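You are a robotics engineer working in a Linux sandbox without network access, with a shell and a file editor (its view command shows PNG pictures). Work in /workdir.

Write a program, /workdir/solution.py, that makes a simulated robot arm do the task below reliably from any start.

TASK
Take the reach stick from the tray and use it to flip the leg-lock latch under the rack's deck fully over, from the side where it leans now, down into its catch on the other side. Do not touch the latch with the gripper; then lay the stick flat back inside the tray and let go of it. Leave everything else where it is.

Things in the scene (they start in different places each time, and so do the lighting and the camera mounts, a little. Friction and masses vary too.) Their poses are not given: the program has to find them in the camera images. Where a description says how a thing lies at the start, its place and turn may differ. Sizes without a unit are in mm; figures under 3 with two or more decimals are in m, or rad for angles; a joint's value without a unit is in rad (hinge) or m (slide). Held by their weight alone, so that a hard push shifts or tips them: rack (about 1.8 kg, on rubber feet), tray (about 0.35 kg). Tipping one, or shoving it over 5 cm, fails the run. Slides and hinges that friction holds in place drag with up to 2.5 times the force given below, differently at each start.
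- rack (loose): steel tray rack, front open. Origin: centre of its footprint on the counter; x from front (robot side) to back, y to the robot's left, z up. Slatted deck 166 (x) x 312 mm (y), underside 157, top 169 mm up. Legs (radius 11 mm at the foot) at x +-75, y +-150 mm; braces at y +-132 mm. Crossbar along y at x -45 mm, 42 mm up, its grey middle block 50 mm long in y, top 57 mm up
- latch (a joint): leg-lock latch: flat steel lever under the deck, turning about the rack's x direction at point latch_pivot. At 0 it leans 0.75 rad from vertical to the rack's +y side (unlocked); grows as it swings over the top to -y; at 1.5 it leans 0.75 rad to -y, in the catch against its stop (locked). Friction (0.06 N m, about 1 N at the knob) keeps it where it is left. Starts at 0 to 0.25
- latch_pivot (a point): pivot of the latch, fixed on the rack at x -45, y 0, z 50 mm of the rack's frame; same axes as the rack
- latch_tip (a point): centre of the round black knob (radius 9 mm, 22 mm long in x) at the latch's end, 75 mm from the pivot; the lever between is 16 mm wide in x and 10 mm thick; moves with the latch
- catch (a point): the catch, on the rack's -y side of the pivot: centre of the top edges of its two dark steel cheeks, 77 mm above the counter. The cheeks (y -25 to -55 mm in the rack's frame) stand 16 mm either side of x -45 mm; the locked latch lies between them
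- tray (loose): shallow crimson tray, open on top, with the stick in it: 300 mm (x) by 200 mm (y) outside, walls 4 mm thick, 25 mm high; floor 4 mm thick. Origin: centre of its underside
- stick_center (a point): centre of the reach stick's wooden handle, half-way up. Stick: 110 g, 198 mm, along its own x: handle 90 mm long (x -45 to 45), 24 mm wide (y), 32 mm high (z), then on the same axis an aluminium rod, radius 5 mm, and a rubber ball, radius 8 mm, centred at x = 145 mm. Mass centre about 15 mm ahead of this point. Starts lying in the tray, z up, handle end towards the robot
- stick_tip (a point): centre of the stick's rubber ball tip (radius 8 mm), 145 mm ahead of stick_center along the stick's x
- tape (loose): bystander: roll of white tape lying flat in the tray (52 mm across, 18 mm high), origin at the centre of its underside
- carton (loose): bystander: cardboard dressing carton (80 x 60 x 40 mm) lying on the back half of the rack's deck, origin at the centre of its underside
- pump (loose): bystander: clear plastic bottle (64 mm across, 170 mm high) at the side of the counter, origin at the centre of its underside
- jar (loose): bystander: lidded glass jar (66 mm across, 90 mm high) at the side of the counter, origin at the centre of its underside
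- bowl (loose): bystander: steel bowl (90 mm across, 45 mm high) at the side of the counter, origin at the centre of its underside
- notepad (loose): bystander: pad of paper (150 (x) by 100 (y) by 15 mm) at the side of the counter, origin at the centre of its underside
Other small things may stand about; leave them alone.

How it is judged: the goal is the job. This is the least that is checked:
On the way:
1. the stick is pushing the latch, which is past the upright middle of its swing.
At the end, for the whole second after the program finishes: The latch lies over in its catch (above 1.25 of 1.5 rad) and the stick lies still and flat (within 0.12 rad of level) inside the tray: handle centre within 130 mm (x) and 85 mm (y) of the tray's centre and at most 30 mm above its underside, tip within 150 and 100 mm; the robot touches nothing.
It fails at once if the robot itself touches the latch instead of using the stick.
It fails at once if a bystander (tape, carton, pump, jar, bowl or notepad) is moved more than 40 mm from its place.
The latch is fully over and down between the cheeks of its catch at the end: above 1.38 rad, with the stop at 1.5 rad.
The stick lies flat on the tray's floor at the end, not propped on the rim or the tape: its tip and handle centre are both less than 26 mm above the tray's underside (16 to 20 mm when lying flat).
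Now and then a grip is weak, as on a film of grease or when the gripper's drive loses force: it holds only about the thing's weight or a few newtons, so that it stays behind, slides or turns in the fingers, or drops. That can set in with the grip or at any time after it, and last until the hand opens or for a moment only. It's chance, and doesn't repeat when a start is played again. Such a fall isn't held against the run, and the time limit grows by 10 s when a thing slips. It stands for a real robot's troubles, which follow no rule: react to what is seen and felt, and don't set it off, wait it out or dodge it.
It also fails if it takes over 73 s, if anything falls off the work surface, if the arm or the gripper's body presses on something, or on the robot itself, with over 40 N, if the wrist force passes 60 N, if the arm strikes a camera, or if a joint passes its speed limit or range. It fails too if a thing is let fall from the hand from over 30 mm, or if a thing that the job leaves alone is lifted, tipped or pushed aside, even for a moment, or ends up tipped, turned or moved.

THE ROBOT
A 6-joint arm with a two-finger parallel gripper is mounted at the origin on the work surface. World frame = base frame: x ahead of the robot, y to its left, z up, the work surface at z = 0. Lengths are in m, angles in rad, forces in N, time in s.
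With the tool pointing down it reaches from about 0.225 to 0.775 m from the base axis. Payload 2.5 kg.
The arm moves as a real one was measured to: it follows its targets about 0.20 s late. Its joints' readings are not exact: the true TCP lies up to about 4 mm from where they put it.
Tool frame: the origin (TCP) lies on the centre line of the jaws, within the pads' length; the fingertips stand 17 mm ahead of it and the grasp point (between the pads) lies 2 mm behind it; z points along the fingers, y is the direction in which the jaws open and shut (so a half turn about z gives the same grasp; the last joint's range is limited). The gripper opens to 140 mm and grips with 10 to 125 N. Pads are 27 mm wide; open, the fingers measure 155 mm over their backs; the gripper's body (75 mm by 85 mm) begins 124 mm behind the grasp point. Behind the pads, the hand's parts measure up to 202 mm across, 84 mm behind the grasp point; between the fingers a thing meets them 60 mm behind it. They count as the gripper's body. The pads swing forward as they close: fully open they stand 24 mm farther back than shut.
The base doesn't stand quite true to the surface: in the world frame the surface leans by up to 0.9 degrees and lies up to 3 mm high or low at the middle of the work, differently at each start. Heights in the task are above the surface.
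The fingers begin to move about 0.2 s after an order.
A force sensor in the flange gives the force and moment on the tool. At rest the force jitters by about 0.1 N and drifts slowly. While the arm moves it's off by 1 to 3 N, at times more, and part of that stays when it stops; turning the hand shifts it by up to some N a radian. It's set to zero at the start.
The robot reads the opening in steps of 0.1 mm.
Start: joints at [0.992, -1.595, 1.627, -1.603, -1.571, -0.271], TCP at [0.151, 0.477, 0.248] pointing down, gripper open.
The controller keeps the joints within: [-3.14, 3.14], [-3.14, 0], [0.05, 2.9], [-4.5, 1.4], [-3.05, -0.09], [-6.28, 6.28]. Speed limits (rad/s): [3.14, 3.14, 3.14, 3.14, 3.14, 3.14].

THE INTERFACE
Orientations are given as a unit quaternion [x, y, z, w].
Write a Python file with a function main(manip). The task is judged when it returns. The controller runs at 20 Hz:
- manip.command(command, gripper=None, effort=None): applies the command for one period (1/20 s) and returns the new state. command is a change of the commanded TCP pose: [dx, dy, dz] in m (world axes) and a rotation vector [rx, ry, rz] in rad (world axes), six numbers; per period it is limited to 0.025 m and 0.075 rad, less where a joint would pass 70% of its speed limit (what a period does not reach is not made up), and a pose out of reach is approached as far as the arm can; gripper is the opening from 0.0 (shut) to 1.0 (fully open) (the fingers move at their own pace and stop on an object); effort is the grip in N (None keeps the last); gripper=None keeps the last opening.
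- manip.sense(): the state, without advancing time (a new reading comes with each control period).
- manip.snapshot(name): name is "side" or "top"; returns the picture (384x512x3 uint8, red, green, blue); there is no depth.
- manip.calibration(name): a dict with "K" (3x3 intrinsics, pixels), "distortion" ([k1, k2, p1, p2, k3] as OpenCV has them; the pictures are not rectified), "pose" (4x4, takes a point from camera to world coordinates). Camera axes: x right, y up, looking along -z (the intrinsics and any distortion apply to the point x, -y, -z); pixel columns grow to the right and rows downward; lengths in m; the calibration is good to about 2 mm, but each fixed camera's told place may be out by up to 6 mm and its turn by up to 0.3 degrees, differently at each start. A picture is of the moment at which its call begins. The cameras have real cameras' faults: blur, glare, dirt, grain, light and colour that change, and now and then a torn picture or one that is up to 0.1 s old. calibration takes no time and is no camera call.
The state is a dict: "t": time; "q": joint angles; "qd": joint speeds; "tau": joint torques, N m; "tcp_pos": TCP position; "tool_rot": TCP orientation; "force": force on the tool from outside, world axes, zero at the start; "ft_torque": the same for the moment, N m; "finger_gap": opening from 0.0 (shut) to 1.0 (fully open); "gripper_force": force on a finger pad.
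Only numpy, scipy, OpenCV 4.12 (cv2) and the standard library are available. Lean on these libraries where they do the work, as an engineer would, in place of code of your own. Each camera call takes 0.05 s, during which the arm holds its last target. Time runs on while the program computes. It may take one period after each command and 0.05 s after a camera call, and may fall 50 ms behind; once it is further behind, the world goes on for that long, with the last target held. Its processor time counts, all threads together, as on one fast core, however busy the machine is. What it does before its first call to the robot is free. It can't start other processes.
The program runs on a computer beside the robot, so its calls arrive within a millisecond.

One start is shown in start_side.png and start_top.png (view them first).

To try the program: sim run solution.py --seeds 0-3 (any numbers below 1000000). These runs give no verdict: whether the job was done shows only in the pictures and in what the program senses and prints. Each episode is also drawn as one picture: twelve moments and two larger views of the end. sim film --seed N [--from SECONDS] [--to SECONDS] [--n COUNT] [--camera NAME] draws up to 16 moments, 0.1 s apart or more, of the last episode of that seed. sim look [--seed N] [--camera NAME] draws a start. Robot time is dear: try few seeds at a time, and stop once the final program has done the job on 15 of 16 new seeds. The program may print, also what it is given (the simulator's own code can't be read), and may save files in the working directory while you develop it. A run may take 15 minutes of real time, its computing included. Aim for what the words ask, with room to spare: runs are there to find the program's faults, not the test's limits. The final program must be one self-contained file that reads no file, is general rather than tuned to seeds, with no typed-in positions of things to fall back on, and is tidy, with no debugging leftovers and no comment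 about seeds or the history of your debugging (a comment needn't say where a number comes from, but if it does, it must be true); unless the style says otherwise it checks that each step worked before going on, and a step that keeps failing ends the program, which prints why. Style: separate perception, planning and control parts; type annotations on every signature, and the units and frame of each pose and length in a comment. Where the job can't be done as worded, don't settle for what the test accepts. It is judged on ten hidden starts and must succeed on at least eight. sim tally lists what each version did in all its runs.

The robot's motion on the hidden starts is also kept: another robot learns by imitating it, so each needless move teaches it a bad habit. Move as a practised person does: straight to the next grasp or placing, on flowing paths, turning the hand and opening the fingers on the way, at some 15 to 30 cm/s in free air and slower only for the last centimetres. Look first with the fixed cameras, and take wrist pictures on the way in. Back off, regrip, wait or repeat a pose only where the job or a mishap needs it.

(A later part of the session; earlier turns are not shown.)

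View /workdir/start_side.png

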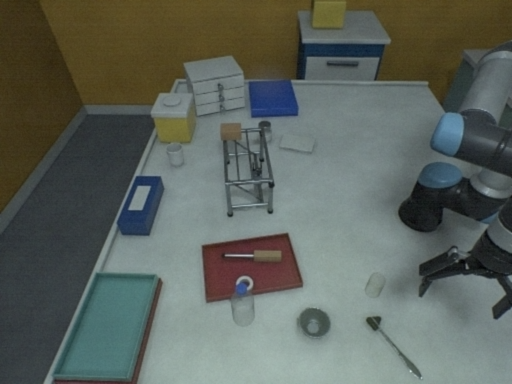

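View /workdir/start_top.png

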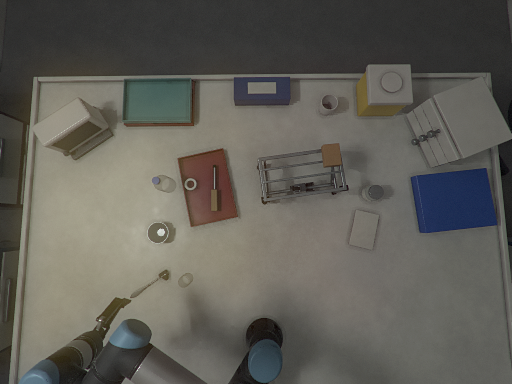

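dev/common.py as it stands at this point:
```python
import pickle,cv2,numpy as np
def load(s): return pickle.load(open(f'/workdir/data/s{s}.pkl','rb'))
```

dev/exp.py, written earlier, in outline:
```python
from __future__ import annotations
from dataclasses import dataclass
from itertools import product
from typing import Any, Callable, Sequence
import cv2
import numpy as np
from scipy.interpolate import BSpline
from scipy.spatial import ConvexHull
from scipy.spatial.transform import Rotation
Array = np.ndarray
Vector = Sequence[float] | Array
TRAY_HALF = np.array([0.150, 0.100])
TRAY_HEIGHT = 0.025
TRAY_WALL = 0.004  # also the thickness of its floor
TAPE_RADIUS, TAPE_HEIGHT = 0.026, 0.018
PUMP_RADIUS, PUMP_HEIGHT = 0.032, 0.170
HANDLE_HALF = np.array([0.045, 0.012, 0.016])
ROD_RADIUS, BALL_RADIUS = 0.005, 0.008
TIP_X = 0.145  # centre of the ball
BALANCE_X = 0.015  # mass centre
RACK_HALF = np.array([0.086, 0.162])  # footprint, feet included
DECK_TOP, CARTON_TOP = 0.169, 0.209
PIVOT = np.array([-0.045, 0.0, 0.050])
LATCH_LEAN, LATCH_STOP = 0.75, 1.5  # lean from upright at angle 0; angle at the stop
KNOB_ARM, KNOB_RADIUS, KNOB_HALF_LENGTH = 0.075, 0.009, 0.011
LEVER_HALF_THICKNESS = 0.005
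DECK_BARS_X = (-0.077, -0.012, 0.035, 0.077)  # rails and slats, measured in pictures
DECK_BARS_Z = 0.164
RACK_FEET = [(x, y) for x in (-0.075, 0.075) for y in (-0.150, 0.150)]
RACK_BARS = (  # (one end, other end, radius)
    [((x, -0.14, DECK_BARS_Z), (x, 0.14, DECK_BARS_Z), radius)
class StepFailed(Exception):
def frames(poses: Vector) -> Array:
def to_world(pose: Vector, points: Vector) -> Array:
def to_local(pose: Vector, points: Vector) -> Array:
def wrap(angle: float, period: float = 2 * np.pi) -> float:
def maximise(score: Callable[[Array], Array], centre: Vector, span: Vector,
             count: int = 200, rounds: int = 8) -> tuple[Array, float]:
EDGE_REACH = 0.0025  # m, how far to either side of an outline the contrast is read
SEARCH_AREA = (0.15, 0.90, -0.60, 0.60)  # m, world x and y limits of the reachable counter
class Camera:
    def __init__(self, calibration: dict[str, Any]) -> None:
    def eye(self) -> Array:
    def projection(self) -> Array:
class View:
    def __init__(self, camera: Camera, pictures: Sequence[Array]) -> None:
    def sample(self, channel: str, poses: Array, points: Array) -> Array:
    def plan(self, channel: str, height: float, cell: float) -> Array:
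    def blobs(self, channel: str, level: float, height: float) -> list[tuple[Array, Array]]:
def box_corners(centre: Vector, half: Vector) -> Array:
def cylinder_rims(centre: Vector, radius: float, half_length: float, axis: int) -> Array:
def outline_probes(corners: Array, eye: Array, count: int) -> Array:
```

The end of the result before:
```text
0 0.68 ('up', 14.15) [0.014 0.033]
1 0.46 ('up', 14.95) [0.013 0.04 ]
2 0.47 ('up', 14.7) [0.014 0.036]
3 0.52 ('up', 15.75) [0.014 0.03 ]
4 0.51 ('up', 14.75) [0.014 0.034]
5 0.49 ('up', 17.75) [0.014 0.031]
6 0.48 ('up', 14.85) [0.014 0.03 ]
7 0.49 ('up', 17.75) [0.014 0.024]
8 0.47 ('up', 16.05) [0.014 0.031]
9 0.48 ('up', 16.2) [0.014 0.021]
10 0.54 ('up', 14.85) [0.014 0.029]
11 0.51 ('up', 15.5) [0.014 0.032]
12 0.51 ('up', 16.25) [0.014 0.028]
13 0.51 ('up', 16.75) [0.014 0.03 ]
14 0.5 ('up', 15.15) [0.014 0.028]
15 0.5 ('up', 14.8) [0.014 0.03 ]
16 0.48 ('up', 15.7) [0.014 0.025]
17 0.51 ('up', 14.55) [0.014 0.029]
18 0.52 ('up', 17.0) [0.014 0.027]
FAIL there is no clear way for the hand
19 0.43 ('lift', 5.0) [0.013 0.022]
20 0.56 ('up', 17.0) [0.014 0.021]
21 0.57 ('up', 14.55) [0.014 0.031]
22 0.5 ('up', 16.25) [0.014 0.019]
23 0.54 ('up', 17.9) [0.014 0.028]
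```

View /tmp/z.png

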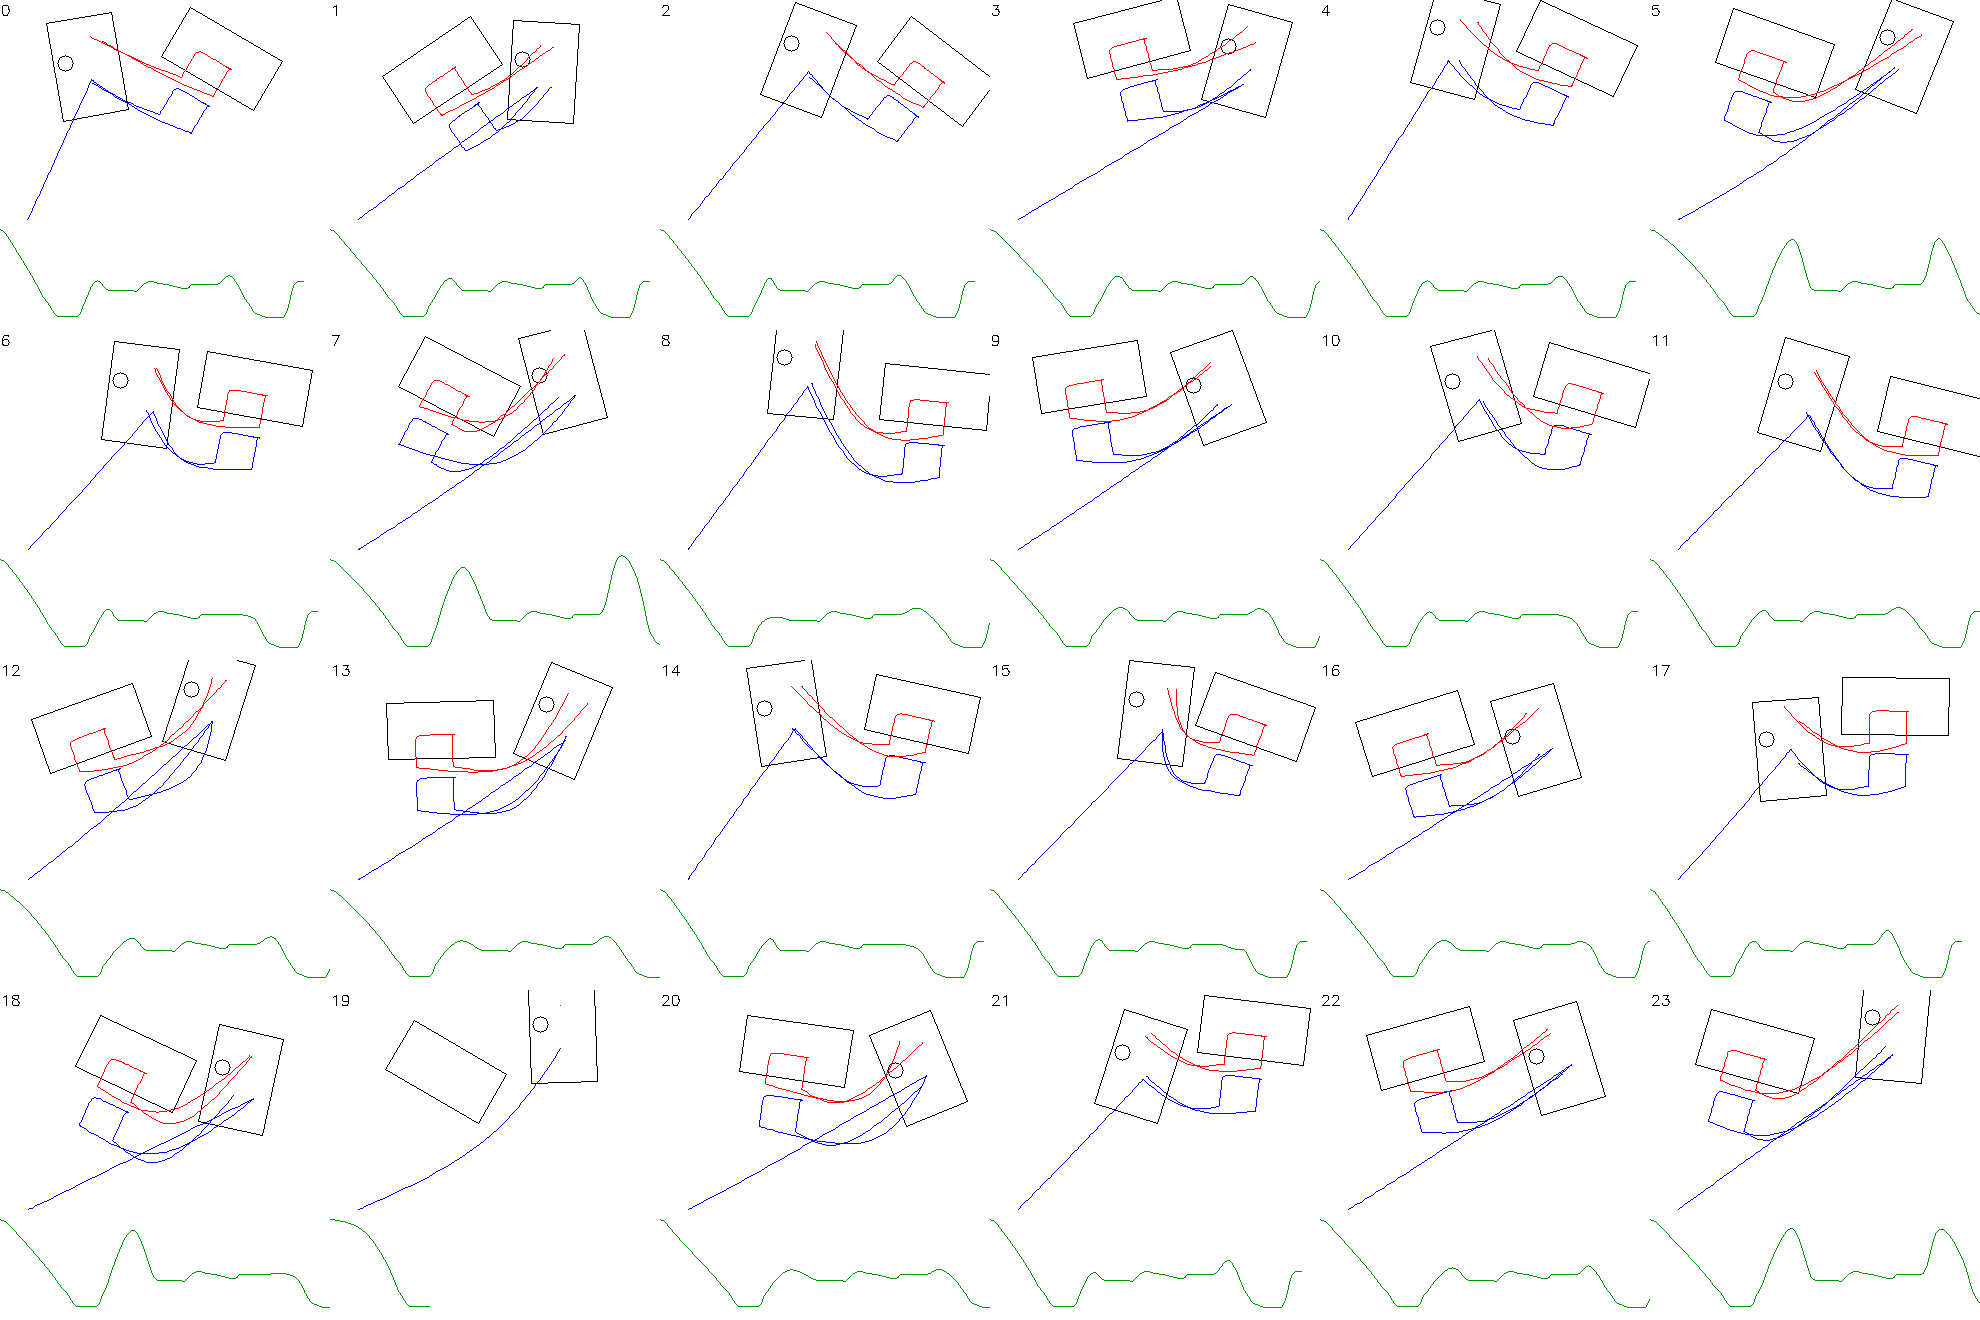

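```bash
cd /workdir; sim run dev/exp.py --seeds 0-1; ls pics
cat > dev/show.py <<'E'
import sys; from common import *
import exp as S
from scipy.spatial.transform import Rotation as R
np.set_printoptions(suppress=True,linewidth=220,precision=2)
d=pickle.load(open(f'/workdir/data/run_{sys.argv[1]}.pkl','rb'))
tg=d['pics'][0][1]['tcp_pos'].copy(); M=[(n,t) for n,t,_ in d['marks']]; print(M)
for i,(c,g,st) in enumerate(d['log']):
    tg=tg+c[:3]
    if float(sys.argv[2])<=st['t']<=float(sys.argv[3]):
        Rm=R.from_quat(st['tool_rot']).as_matrix()
        print(f"{st['t']:.2f}",(st['tcp_pos']*1e3).round(1),'lag',((tg-st['tcp_pos'])*1e3).round(1),'F',st['force']@Rm*[1,-1,-1],'M',(st['ft_torque']@Rm*[1,-1,-1]).round(3),f"gap {st['finger_gap']*140:.1f} gf {st['gripper_force']:.1f}")
E
```

```text
seed 0: ran (16.49 s, 0.24 s of it while the program computed)
  peaks (forces smoothed over 0.04 s; joint_speed as a share of its limit): {'wrist_N': 20.1, 'joint_speed': 0.18}
  printed:
    hit True 1.5182017056064754
    ID 8191205f
seed 1: ran (17.17 s, 0.22 s of it while the program computed)
  peaks (forces smoothed over 0.04 s; joint_speed as a share of its limit): {'wrist_N': 31.31, 'joint_speed': 0.19}
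  printed:
    hit True 1.5032286342609504
    ID 60f2faf5
seed 0 drawn, picture: /workdir/pics/film_26_0.png
seed 1 drawn, picture: /workdir/pics/film_26_1.png
2 run
film_26_0.png
film_26_1.png
look_1.png
look_2.png
look_4.png
```

View /workdir/pics/film_26_0.png

```bash
cd /workdir/dev; python3 show.py 8191205f 2.5 17 | cut -c1-170 | awk 'NR==1 || (NR%2==0) || ($1>9.3 && $1<10.8)'
```

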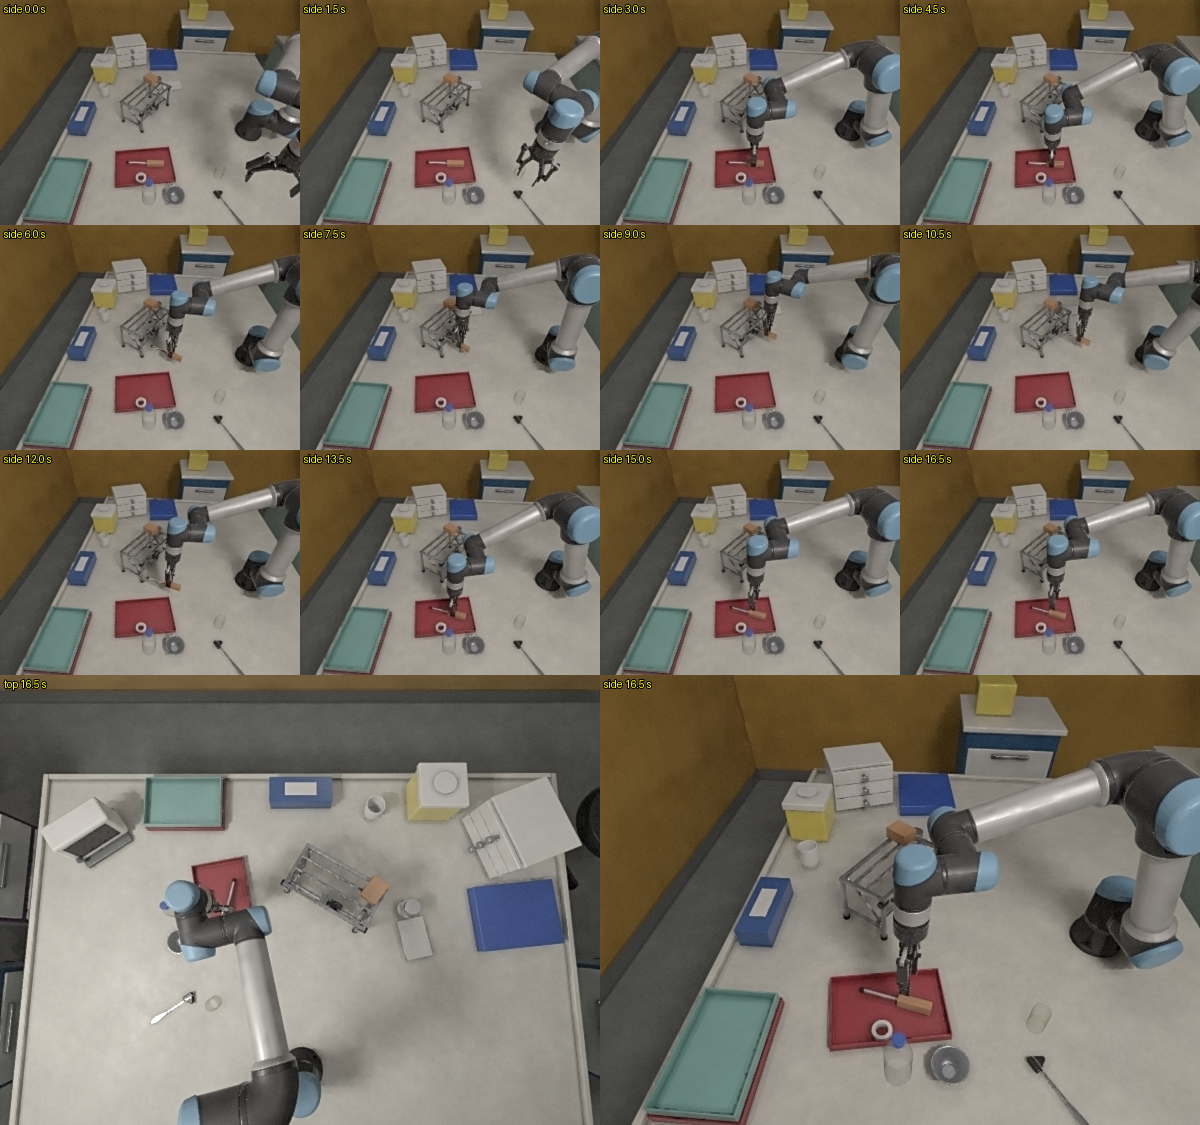

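```text
[('scene', 0.5417), ('close', 3.4417), ('lift', 4.4417), ('pre', 6.0917), ('push', 6.5917), ('out', 9.3917), ('back', 10.9417), ('open', 13.3417), ('up', 14.0417)]
2.54 [486.7 324.1 116.4] lag [ 40.6 -19.4 -18.2] F [ 2.86 -6.01  0.2 ] M [-0.2  -0.14 -0.06] gap 58.0 gf 0.0
2.64 [507.8 314.4 107.3] lag [ 39.7 -19.  -18.9] F [ 4.87 -6.53 -0.07] M [-0.21 -0.16 -0.07] gap 58.0 gf 0.0
2.74 [528.5 305.   97.7] lag [ 34.5 -16.5 -18.1] F [ 6.01 -5.74 -1.25] M [-0.24 -0.2  -0.08] gap 58.0 gf 0.0
2.84 [546.7 296.4  88.4] lag [ 26.1 -12.5 -15.9] F [ 5.96 -7.34 -0.02] M [-0.26 -0.26 -0.08] gap 58.0 gf 0.0
2.94 [560.8 289.8  80.1] lag [ 15.6  -7.4 -13.2] F [ 7.44 -6.78 -0.09] M [-0.28 -0.3  -0.07] gap 58.0 gf 0.0
3.04 [569.6 285.5  72.9] lag [  6.7  -3.2 -13.6] F [ 6.78 -7.12  0.79] M [-0.27 -0.3  -0.08] gap 58.0 gf 0.0
3.14 [573.8 283.6  66. ] lag [  2.6  -1.2 -14.7] F [ 6.52 -7.57  0.39] M [-0.27 -0.25 -0.07] gap 58.0 gf 0.0
3.24 [575.4 282.8  58.4] lag [  1.   -0.5 -15.1] F [ 6.75 -7.41  0.57] M [-0.26 -0.25 -0.08] gap 58.0 gf 0.0
3.34 [576.1 282.5  50.6] lag [  0.3  -0.2 -15.1] F [ 6.51 -7.65  0.03] M [-0.24 -0.21 -0.09] gap 58.0 gf 0.0
3.44 [576.3 282.4  42.9] lag [  0.1  -0.1 -10.9] F [ 6.29 -7.17  0.4 ] M [-0.24 -0.2  -0.08] gap 58.0 gf 0.0
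3.54 [576.3 282.3  37. ] lag [ 0.1 -0.  -5. ] F [ 6.68 -7.14 -0.73] M [-0.23 -0.21 -0.08] gap 58.0 gf 0.0
3.64 [576.3 282.3  33.9] lag [ 0.1  0.  -1.9] F [ 6.34 -7.48 -0.62] M [-0.26 -0.21 -0.08] gap 58.0 gf 0.0
3.74 [576.3 282.3  32.7] lag [ 0.1  0.  -0.7] F [ 6.33 -7.29 -0.13] M [-0.25 -0.21 -0.07] gap 35.6 gf 0.0
3.84 [576.6 282.4  32.7] lag [-0.3 -0.1 -0.7] F [ 5.45 -7.54  5.74] M [-0.26  0.08 -0.09] gap 21.3 gf 61.6
3.94 [576.7 282.5  32.7] lag [-0.3 -0.1 -0.7] F [ 4.43 -7.61  7.98] M [-0.34  0.51 -0.07] gap 21.3 gf 61.8
4.04 [576.7 282.5  32.7] lag [-0.3 -0.1 -0.7] F [ 4.31 -7.66  8.61] M [-0.36  0.59 -0.09] gap 21.3 gf 61.8
4.14 [576.7 282.5  32.7] lag [-0.3 -0.1 -0.7] F [ 3.94 -7.89  8.63] M [-0.38  0.61 -0.09] gap 21.3 gf 61.9
4.24 [576.7 282.5  32.7] lag [-0.3 -0.1 -0.7] F [ 3.98 -7.78  8.99] M [-0.39  0.64 -0.07] gap 21.3 gf 61.9
4.34 [576.7 282.5  32.7] lag [-0.3 -0.1 -0.7] F [ 4.08 -7.8   8.83] M [-0.38  0.64 -0.09] gap 21.3 gf 61.9
4.44 [576.7 282.5  32.7] lag [-0.3 -0.1 -0.7] F [ 4.16 -7.83  8.85] M [-0.39  0.65 -0.08] gap 21.3 gf 61.9
4.54 [576.6 282.4  32.8] lag [-0.3 -0.1  2.7] F [ 5.88 -7.23  4.7 ] M [-0.2   0.01 -0.07] gap 21.3 gf 61.7
4.64 [576.2 282.3  33.7] lag [ 0.2  0.  12.2] F [ 6.61 -7.39 -2.28] M [-0.25 -0.19 -0.09] gap 21.3 gf 61.0
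4.74 [576.1 282.2  39.1] lag [ 0.3  0.1 20.9] F [ 6.53 -7.65 -2.58] M [-0.25 -0.22 -0.08] gap 21.3 gf 61.0
4.84 [576.2 282.3  49.1] lag [-1.2 -1.7 21.1] F [ 6.54 -7.24 -1.9 ] M [-0.24 -0.24 -0.07] gap 21.3 gf 61.0
4.94 [575.7 281.5  60. ] lag [-6.4 -8.6 22. ] F [ 7.34 -6.45 -1.56] M [-0.16 -0.29 -0.08] gap 21.3 gf 61.0
5.04 [572.7 277.4  71.2] lag [-13.3 -18.4  23.1] F [ 7.31 -6.82 -2.26] M [-0.11 -0.32 -0.09] gap 21.3 gf 61.0
5.14 [566.4 268.5  83.1] lag [-19.3 -27.5  22.1] F [ 6.03 -7.03 -3.82] M [-0.13 -0.32 -0.07] gap 21.3 gf 61.0
5.24 [557.1 254.7  94.8] lag [-22.4 -33.1  18.5] F [ 8.19 -7.52 -1.32] M [-0.15 -0.28 -0.09] gap 21.3 gf 61.0
5.34 [546.  237.7 104.9] lag [-23.4 -36.6  13.6] F [ 7.97 -6.69 -0.89] M [-0.18 -0.27 -0.08] gap 21.3 gf 61.0
5.44 [534.3 218.7 112.5] lag [-22.9 -39.3   7.5] F [ 7.96 -6.87 -0.66] M [-0.21 -0.27 -0.1 ] gap 21.3 gf 61.0
5.54 [522.8 198.2 117.1] lag [-21.7 -41.3   1. ] F [ 8.56 -6.63 -0.18] M [-0.23 -0.28 -0.1 ] gap 21.3 gf 61.0
5.64 [511.9 176.6 118.3] lag [-20.  -42.5  -4.8] F [ 8.24 -7.28 -0.98] M [-0.23 -0.28 -0.1 ] gap 21.3 gf 61.0
5.74 [501.8 154.3 116.4] lag [-18.3 -42.4  -9.1] F [10.22 -7.25 -0.06] M [-0.24 -0.31 -0.11] gap 21.3 gf 61.0
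5.84 [492.6 132.1 112.1] lag [-15.2 -37.3 -10.2] F [11.06 -7.67 -1.73] M [-0.28 -0.34 -0.12] gap 21.3 gf 61.0
5.94 [484.8 112.3 106.9] lag [-11.4 -28.8  -8.8] F [11.41 -6.99 -1.04] M [-0.35 -0.36 -0.14] gap 21.3 gf 61.0
6.04 [478.7  96.7 102.3] lag [ -7.2 -18.3  -5.8] F [11.51 -7.48 -1.13] M [-0.36 -0.37 -0.13] gap 21.3 gf 61.0
6.14 [474.7  86.4  99. ] lag [-3.6 -9.3 -3. ] F [10.7  -7.37 -1.26] M [-0.34 -0.38 -0.11] gap 21.3 gf 61.0
6.24 [472.5  80.9  97.2] lag [-1.4 -3.8 -1.2] F [10.77 -7.35 -1.65] M [-0.32 -0.38 -0.13] gap 21.3 gf 61.0
6.34 [471.6  78.5  96.4] lag [-0.5 -1.5 -0.4] F [11.1  -6.64 -1.42] M [-0.25 -0.38 -0.11] gap 21.3 gf 61.0
6.44 [471.2  77.6  96.1] lag [-0.1 -0.6 -0.1] F [11.01 -6.52 -1.46] M [-0.23 -0.37 -0.13] gap 21.3 gf 61.0
6.64 [471.   77.1  95.9] lag [ 1.6 -1.   0.1] F [11.15 -6.53 -1.17] M [-0.24 -0.38 -0.12] gap 21.3 gf 61.0
6.74 [471.6  76.7  95.9] lag [ 6.  -3.6  0.1] F [10.54 -6.54 -1.3 ] M [-0.21 -0.32 -0.12] gap 21.3 gf 61.0
6.84 [474.4  75.1  95.9] lag [14.8 -8.8  0.1] F [10.24 -6.86 -1.47] M [-0.24 -0.24 -0.12] gap 21.3 gf 61.0
6.94 [481.4  71.   96. ] lag [ 21.3 -12.7  -0. ] F [ 9.99 -6.91 -1.15] M [-0.24 -0.25 -0.12] gap 21.3 gf 61.0
7.04 [492.   64.8  96.1] lag [ 24.3 -14.5  -0.1] F [10.58 -7.24 -0.97] M [-0.26 -0.32 -0.13] gap 21.3 gf 61.0
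7.14 [504.4  57.5  96.1] lag [ 25.5 -15.3  -0.1] F [10.23 -6.63 -0.43] M [-0.24 -0.34 -0.12] gap 21.3 gf 61.0
7.24 [517.5  49.8  96.1] lag [ 25.2 -15.6  -0.2] F [10.88 -6.36 -2.32] M [-0.24 -0.36 -0.12] gap 21.3 gf 61.0
7.34 [530.4  41.8  96.1] lag [ 18.2 -15.2  -0.6] F [12.17 -6.62 -1.28] M [-0.21 -0.44 -0.13] gap 21.3 gf 61.0
7.44 [540.3  33.9  95.7] lag [  7.1 -17.5  -1.4] F [10.86 -5.95 -1.82] M [-0.15 -0.48 -0.12] gap 21.3 gf 61.0
7.54 [544.7  25.   95.1] lag [ -3.5 -21.8   0.5] F [11.26 -5.13 -1.81] M [-0.11 -0.44 -0.12] gap 21.3 gf 61.0
7.64 [543.5  14.2  95. ] lag [ -7.  -18.9   6.4] F [11.38 -6.63 -2.25] M [-0.19 -0.41 -0.12] gap 21.3 gf 61.0
7.74 [540.1   4.2  97.7] lag [ -6.6 -13.9   9. ] F [10.93 -6.6  -1.84] M [-0.29 -0.39 -0.12] gap 21.3 gf 61.0
7.84 [536.7  -3.4 102.2] lag [ -6.5 -11.9   9. ] F [11.42 -6.41 -1.41] M [-0.25 -0.39 -0.12] gap 21.3 gf 61.0
7.94 [533.4  -9.8 106.8] lag [ -6.7 -11.7   7.8] F [10.9  -6.73 -1.4 ] M [-0.22 -0.39 -0.1 ] gap 21.3 gf 61.0
8.04 [530.  -15.5 110.9] lag [ -7.2 -12.4   6.3] F [11.09 -3.03 -2.7 ] M [ 0.86 -0.31  0.18] gap 20.9 gf 65.2
8.14 [526.4 -21.7 114.2] lag [ -7.5 -12.9   4.4] F [10.57 -3.71 -1.9 ] M [ 0.88 -0.22  0.18] gap 20.9 gf 65.3
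8.24 [522.6 -28.1 116.5] lag [ -7.7 -13.2   2.4] F [10.64 -3.36 -1.3 ] M [ 0.87 -0.16  0.18] gap 20.9 gf 65.3
8.34 [518.6 -34.7 117.8] lag [ -7.7 -13.4   0.3] F [10.67 -3.88 -0.81] M [ 0.85 -0.17  0.19] gap 20.9 gf 65.3
8.44 [514.8 -41.4 118.1] lag [ -7.7 -13.1  -1.8] F [10.68 -3.86 -1.33] M [ 0.87 -0.29  0.18] gap 20.9 gf 65.3
8.54 [510.9 -48.  117.3] lag [-5.9 -9.9 -2.4] F [11.02 -3.39 -1.07] M [ 0.8  -0.36  0.19] gap 20.9 gf 65.3
8.64 [507.8 -53.3 116.1] lag [-3.7 -6.2 -1.9] F [11.34 -4.73 -0.72] M [ 0.7  -0.44  0.17] gap 20.9 gf 65.4
8.74 [505.9 -56.6 115.1] lag [-2.7 -4.4 -1.8] F [11.55 -3.82 -0.29] M [ 0.68 -0.49  0.16] gap 20.9 gf 65.4
8.84 [504.5 -58.9 114.2] lag [-2.2 -3.7 -1.7] F [11.01 -3.96 -0.38] M [ 0.65 -0.49  0.14] gap 20.9 gf 65.4
8.94 [503.5 -60.7 113.3] lag [-2.  -3.4 -1.8] F [11.03 -4.46 -0.2 ] M [ 0.63 -0.49  0.13] gap 20.9 gf 65.5
9.04 [502.5 -62.3 112.4] lag [-1.9 -3.2 -1.9] F [11.02 -4.51  0.16] M [ 0.61 -0.49  0.13] gap 20.9 gf 65.5
9.14 [501.6 -63.8 111.5] lag [-1.9 -3.1 -2. ] F [11.21 -4.1   0.35] M [ 0.59 -0.5   0.12] gap 20.9 gf 65.5
9.24 [500.7 -65.3 110.5] lag [-1.8 -3.  -2.1] F [11.02 -4.3   0.23] M [ 0.57 -0.51  0.11] gap 20.9 gf 65.5
9.34 [499.9 -66.8 109.4] lag [-1.8 -3.  -2.2] F [11.24 -3.    0.93] M [ 0.91 -0.53  0.2 ] gap 20.9 gf 65.6
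9.39 [499.6 -67.3 109. ] lag [-1.9 -3.1 -2.4] F [ 9.95 -1.14  3.09] M [ 1.62 -0.47  0.41] gap 20.9 gf 65.8
9.44 [499.5 -67.8 108.6] lag [0.6 1.1 1.1] F [9.4  0.65 5.16] M [ 2.28 -0.47  0.62] gap 20.9 gf 66.1
9.49 [499.4 -67.9 108.4] lag [1.4 2.6 2.8] F [9.6  0.27 4.82] M [ 2.28 -0.51  0.62] gap 20.9 gf 66.2
9.54 [499.7 -67.5 108.9] lag [2.5 4.6 5. ] F [10.65 -1.84  2.49] M [ 1.5  -0.59  0.39] gap 20.9 gf 65.9
9.59 [500.  -66.8 109.7] lag [2.7 6.2 6.4] F [12.04 -5.75 -0.07] M [ 0.18 -0.66  0.03] gap 20.9 gf 65.5
9.64 [500.4 -65.6 110.9] lag [1.5 6.7 6.1] F [12.18 -7.6  -1.71] M [-0.3  -0.37 -0.14] gap 20.9 gf 65.4
9.69 [501.  -64.  112.5] lag [-1.7  6.9  4.9] F [11.9  -7.11 -1.7 ] M [-0.23 -0.42 -0.12] gap 20.9 gf 65.4
9.74 [501.2 -62.2 113.9] lag [-6.1  7.7  3.4] F [11.76 -7.05 -1.53] M [-0.21 -0.45 -0.13] gap 20.9 gf 65.4
9.79 [500.4 -60.4 115.1] lag [-10.9   9.1   2.3] F [11.74 -6.93 -1.42] M [-0.21 -0.49 -0.13] gap 20.9 gf 65.4
9.84 [498.4 -58.3 115.8] lag [-15.4  10.8   1.5] F [12.33 -6.72 -0.96] M [-0.21 -0.5  -0.12] gap 20.9 gf 65.4
9.89 [495.4 -55.8 116.4] lag [-18.9  12.3   1. ] F [11.76 -7.5  -1.43] M [-0.24 -0.51 -0.12] gap 20.9 gf 65.4
9.94 [491.1 -52.9 116.7] lag [-21.3  13.3   0.6] F [11.74 -6.58 -1.98] M [-0.23 -0.48 -0.14] gap 20.9 gf 65.4
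9.99 [486.1 -49.6 117. ] lag [-22.9  13.9   0.4] F [10.83 -6.45 -2.1 ] M [-0.23 -0.44 -0.13] gap 20.9 gf 65.4
10.04 [480.5 -46.1 117.1] lag [-23.8  14.3   0.2] F [11.44 -6.22 -1.69] M [-0.23 -0.41 -0.12] gap 20.9 gf 65.4
10.09 [474.5 -42.5 117.3] lag [-24.5  14.6   0. ] F [12.08 -6.55 -1.21] M [-0.23 -0.41 -0.13] gap 20.9 gf 65.4
10.14 [468.3 -38.7 117.4] lag [-24.8  14.7  -0. ] F [11.62 -6.27 -2.27] M [-0.25 -0.4  -0.14] gap 20.9 gf 65.4
10.19 [461.9 -34.9 117.4] lag [-25.   14.8  -0.1] F [10.88 -6.28 -1.18] M [-0.25 -0.41 -0.13] gap 20.9 gf 65.4
10.24 [455.4 -31.1 117.5] lag [-24.4  14.4  -0.2] F [10.26 -6.59 -0.93] M [-0.23 -0.38 -0.14] gap 20.9 gf 65.4
10.29 [449.  -27.2 117.5] lag [-22.7  13.4  -0.2] F [11.59 -7.13 -1.22] M [-0.23 -0.35 -0.13] gap 20.9 gf 65.4
10.34 [442.8 -23.5 117.5] lag [-18.7  11.   -0.2] F [11.2  -7.39 -2.01] M [-0.23 -0.32 -0.12] gap 20.9 gf 65.4
10.39 [437.2 -20.2 117.5] lag [-15.3   9.   -0.2] F [10.74 -6.56 -2.06] M [-0.23 -0.26 -0.13] gap 20.9 gf 65.4
10.44 [432.6 -17.5 117.5] lag [-12.9   7.5  -0.2] F [10.31 -6.31 -1.43] M [-0.25 -0.29 -0.13] gap 20.9 gf 65.4
10.49 [428.8 -15.2 117.5] lag [-9.1  5.3 -0.1] F [11.43 -7.25 -1.55] M [-0.24 -0.29 -0.12] gap 20.9 gf 65.4
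10.54 [425.7 -13.4 117.4] lag [-6.   3.5 -0.1] F [11.53 -6.95 -1.2 ] M [-0.25 -0.28 -0.13] gap 20.9 gf 65.4
10.59 [423.5 -12.2 117.4] lag [-3.8  2.2 -0.1] F [11.21 -6.7  -1.13] M [-0.23 -0.31 -0.13] gap 20.9 gf 65.4
10.64 [422.1 -11.4 117.4] lag [-2.4  1.4 -0.1] F [11.92 -7.42 -1.36] M [-0.25 -0.35 -0.13] gap 20.9 gf 65.4
10.69 [421.2 -10.8 117.3] lag [-1.5  0.8 -0. ] F [11.78 -6.78 -1.11] M [-0.23 -0.35 -0.13] gap 20.9 gf 65.4
10.74 [420.6 -10.5 117.3] lag [-0.9  0.5  0. ] F [11.7  -7.03 -1.19] M [-0.23 -0.36 -0.14] gap 20.9 gf 65.4
10.79 [420.2 -10.3 117.3] lag [-0.5  0.3  0. ] F [11.31 -7.31 -1.27] M [-0.24 -0.36 -0.12] gap 20.9 gf 65.4
10.84 [420.  -10.1 117.3] lag [-0.3  0.2  0.1] F [11.55 -6.92 -1.27] M [-0.24 -0.37 -0.13] gap 20.9 gf 65.4
11.04 [419.7  -9.8 117.3] lag [1.1 2.9 0.8] F [11.6  -7.15 -1.36] M [-0.27 -0.38 -0.13] gap 20.9 gf 65.4
11.14 [420.2  -8.3 117.6] lag [ 4.  10.4  2.7] F [10.97 -8.15 -1.47] M [-0.34 -0.38 -0.14] gap 20.9 gf 65.4
11.24 [422.1  -3.4 118.8] lag [ 7.8 20.4  5. ] F [11.1  -8.04 -2.04] M [-0.4  -0.38 -0.12] gap 20.9 gf 65.4
11.34 [425.9   6.4 121.2] lag [12.1 31.6  6.9] F [10.69 -8.21 -2.06] M [-0.41 -0.37 -0.13] gap 20.9 gf 65.4
11.44 [432.1  21.8 124.6] lag [16.  40.8  6.9] F [11.36 -9.14 -2.97] M [-0.4  -0.37 -0.12] gap 20.9 gf 65.4
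11.54 [440.5  41.8 128.3] lag [18.5 45.2  4.3] F [11.28 -8.67 -2.59] M [-0.33 -0.36 -0.13] gap 20.9 gf 65.4
11.64 [450.4  64.4 130.8] lag [20.2 46.8  0.2] F [10.77 -8.46  0.5 ] M [-0.29 -0.34 -0.12] gap 20.9 gf 65.4
11.74 [461.2  88.  131.4] lag [21.6 46.9 -4.2] F [11.42 -9.24 -1.02] M [-0.28 -0.32 -0.13] gap 20.9 gf 65.4
11.84 [472.7 111.7 129.8] lag [22.6 46.4 -8.3] F [ 9.81 -8.72 -0.81] M [-0.27 -0.31 -0.11] gap 20.9 gf 65.4
11.94 [484.8 135.2 126.1] lag [ 23.3  45.7 -11.5] F [10.83 -7.74 -1.43] M [-0.26 -0.31 -0.11] gap 20.9 gf 65.4
12.04 [497.2 158.4 120.7] lag [ 23.7  44.9 -14.1] F [ 9.27 -8.03 -1.66] M [-0.24 -0.3  -0.12] gap 20.9 gf 65.4
12.14 [509.9 181.2 113.9] lag [ 23.9  44.2 -16.3] F [10.1  -7.86 -1.79] M [-0.26 -0.32 -0.11] gap 20.9 gf 65.4
12.24 [522.6 203.6 106. ] lag [ 23.8  43.2 -18.4] F [ 9.04 -6.95 -1.42] M [-0.24 -0.28 -0.11] gap 20.9 gf 65.4
12.34 [535.3 225.6  97.1] lag [ 21.4  38.3 -19. ] F [ 8.95 -6.71 -0.94] M [-0.2  -0.32 -0.12] gap 20.9 gf 65.4
12.44 [546.8 245.4  87.5] lag [ 16.6  29.6 -17.8] F [ 7.86 -6.6  -0.71] M [-0.14 -0.33 -0.1 ] gap 20.9 gf 65.4
12.54 [555.7 261.1  78.3] lag [ 10.5  18.5 -15.3] F [ 8.81 -6.07 -0.98] M [-0.12 -0.33 -0.1 ] gap 20.9 gf 65.4
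12.64 [561.5 271.4  70. ] lag [  4.8   8.4 -14.4] F [ 8.36 -6.47 -1.01] M [-0.11 -0.33 -0.1 ] gap 20.9 gf 65.4
12.74 [564.4 276.4  62.4] lag [  1.9   3.3 -14.7] F [ 8.64 -7.26 -0.66] M [-0.15 -0.31 -0.09] gap 20.9 gf 65.4
12.84 [565.5 278.5  54.8] lag [  0.7   1.3 -14.1] F [ 8.17 -7.42 -0.78] M [-0.23 -0.29 -0.1 ] gap 20.9 gf 65.4
12.94 [565.9 279.3  47.4] lag [ 0.4  0.5 -9.2] F [ 8.75 -7.62 -1.41] M [-0.24 -0.31 -0.1 ] gap 20.9 gf 65.4
13.04 [566.  279.5  42.1] lag [ 0.2  0.2 -5.9] F [ 8.96 -7.53 -1.07] M [-0.25 -0.28 -0.1 ] gap 20.9 gf 65.4
13.14 [566.1 279.6  38.7] lag [ 0.2  0.1 -4.5] F [ 8.86 -7.71 -1.07] M [-0.26 -0.3  -0.1 ] gap 20.9 gf 65.4
13.24 [566.1 279.7  36.2] lag [ 0.1  0.1 -4. ] F [ 8.49 -7.51 -1.35] M [-0.25 -0.3  -0.09] gap 20.9 gf 65.4
13.34 [566.9 280.   35.2] lag [-0.5 -0.2  0.3] F [ 3.61 -9.12 21.08] M [-0.76  0.88 -0.12] gap 20.9 gf 67.5
13.44 [567.2 280.   35.4] lag [-0.8 -0.2  0.1] F [ 7.3  -7.4  11.04] M [-0.22 -0.35 -0.1 ] gap 20.9 gf 66.7
13.54 [567.1 279.9  35.6] lag [-0.7 -0.1 -0.1] F [ 9.17 -6.87  4.55] M [-0.06 -0.84 -0.08] gap 20.9 gf 66.0
13.64 [566.4 279.8  35.3] lag [-0.   0.   0.2] F [ 8.62 -7.81 -0.09] M [-0.27 -0.28 -0.12] gap 43.2 gf 0.0
13.74 [566.4 279.8  35.4] lag [0.  0.  0.1] F [ 8.78 -7.67  0.1 ] M [-0.26 -0.28 -0.11] gap 58.0 gf 0.0
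13.84 [566.4 279.8  35.5] lag [0. 0. 0.] F [ 8.7  -7.66 -0.01] M [-0.26 -0.28 -0.1 ] gap 58.0 gf 0.0
13.94 [566.4 279.8  35.5] lag [ 0. -0.  0.] F [ 8.56 -7.59  0.09] M [-0.26 -0.29 -0.1 ] gap 58.0 gf 0.0
14.04 [566.4 279.8  35.5] lag [0. 0. 0.] F [ 8.57 -7.45  0.07] M [-0.26 -0.28 -0.1 ] gap 58.0 gf 0.0
14.14 [566.3 279.8  35.6] lag [0.1 0.  3.8] F [ 8.64 -7.4  -0.48] M [-0.26 -0.27 -0.11] gap 58.0 gf 0.0
14.24 [566.3 279.8  37.4] lag [ 0.1  0.  11. ] F [ 8.49 -7.51 -0.57] M [-0.25 -0.28 -0.11] gap 58.0 gf 0.0
14.34 [566.2 279.7  42.5] lag [ 0.2  0.1 21.9] F [ 8.59 -7.46 -1.17] M [-0.27 -0.29 -0.08] gap 58.0 gf 0.0
14.44 [566.3 279.8  52.9] lag [ 0.1  0.  33.3] F [ 8.62 -7.06 -2.42] M [-0.26 -0.28 -0.09] gap 58.0 gf 0.0
14.54 [566.5 279.8  69.1] lag [-0.1 -0.  36.4] F [ 8.59 -7.64 -1.21] M [-0.27 -0.27 -0.1 ] gap 58.0 gf 0.0
14.64 [566.8 279.9  87.7] lag [-0.4 -0.1 30.4] F [ 8.73 -7.75 -0.57] M [-0.27 -0.29 -0.09] gap 58.0 gf 0.0
14.74 [566.9 279.9 103.8] lag [-0.5 -0.1 19.7] F [ 8.61 -7.79 -0.01] M [-0.26 -0.29 -0.11] gap 58.0 gf 0.0
14.84 [566.8 279.9 115. ] lag [-0.4 -0.1 10.5] F [ 8.13 -7.27 -0.41] M [-0.27 -0.27 -0.09] gap 58.0 gf 0.0
14.94 [566.7 279.9 121.2] lag [-0.3 -0.1  4.3] F [ 8.4  -7.68 -0.17] M [-0.26 -0.29 -0.11] gap 58.0 gf 0.0
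15.04 [566.5 279.8 123.9] lag [-0.1 -0.   1.6] F [ 8.22 -7.52 -0.4 ] M [-0.25 -0.3  -0.1 ] gap 58.0 gf 0.0
```

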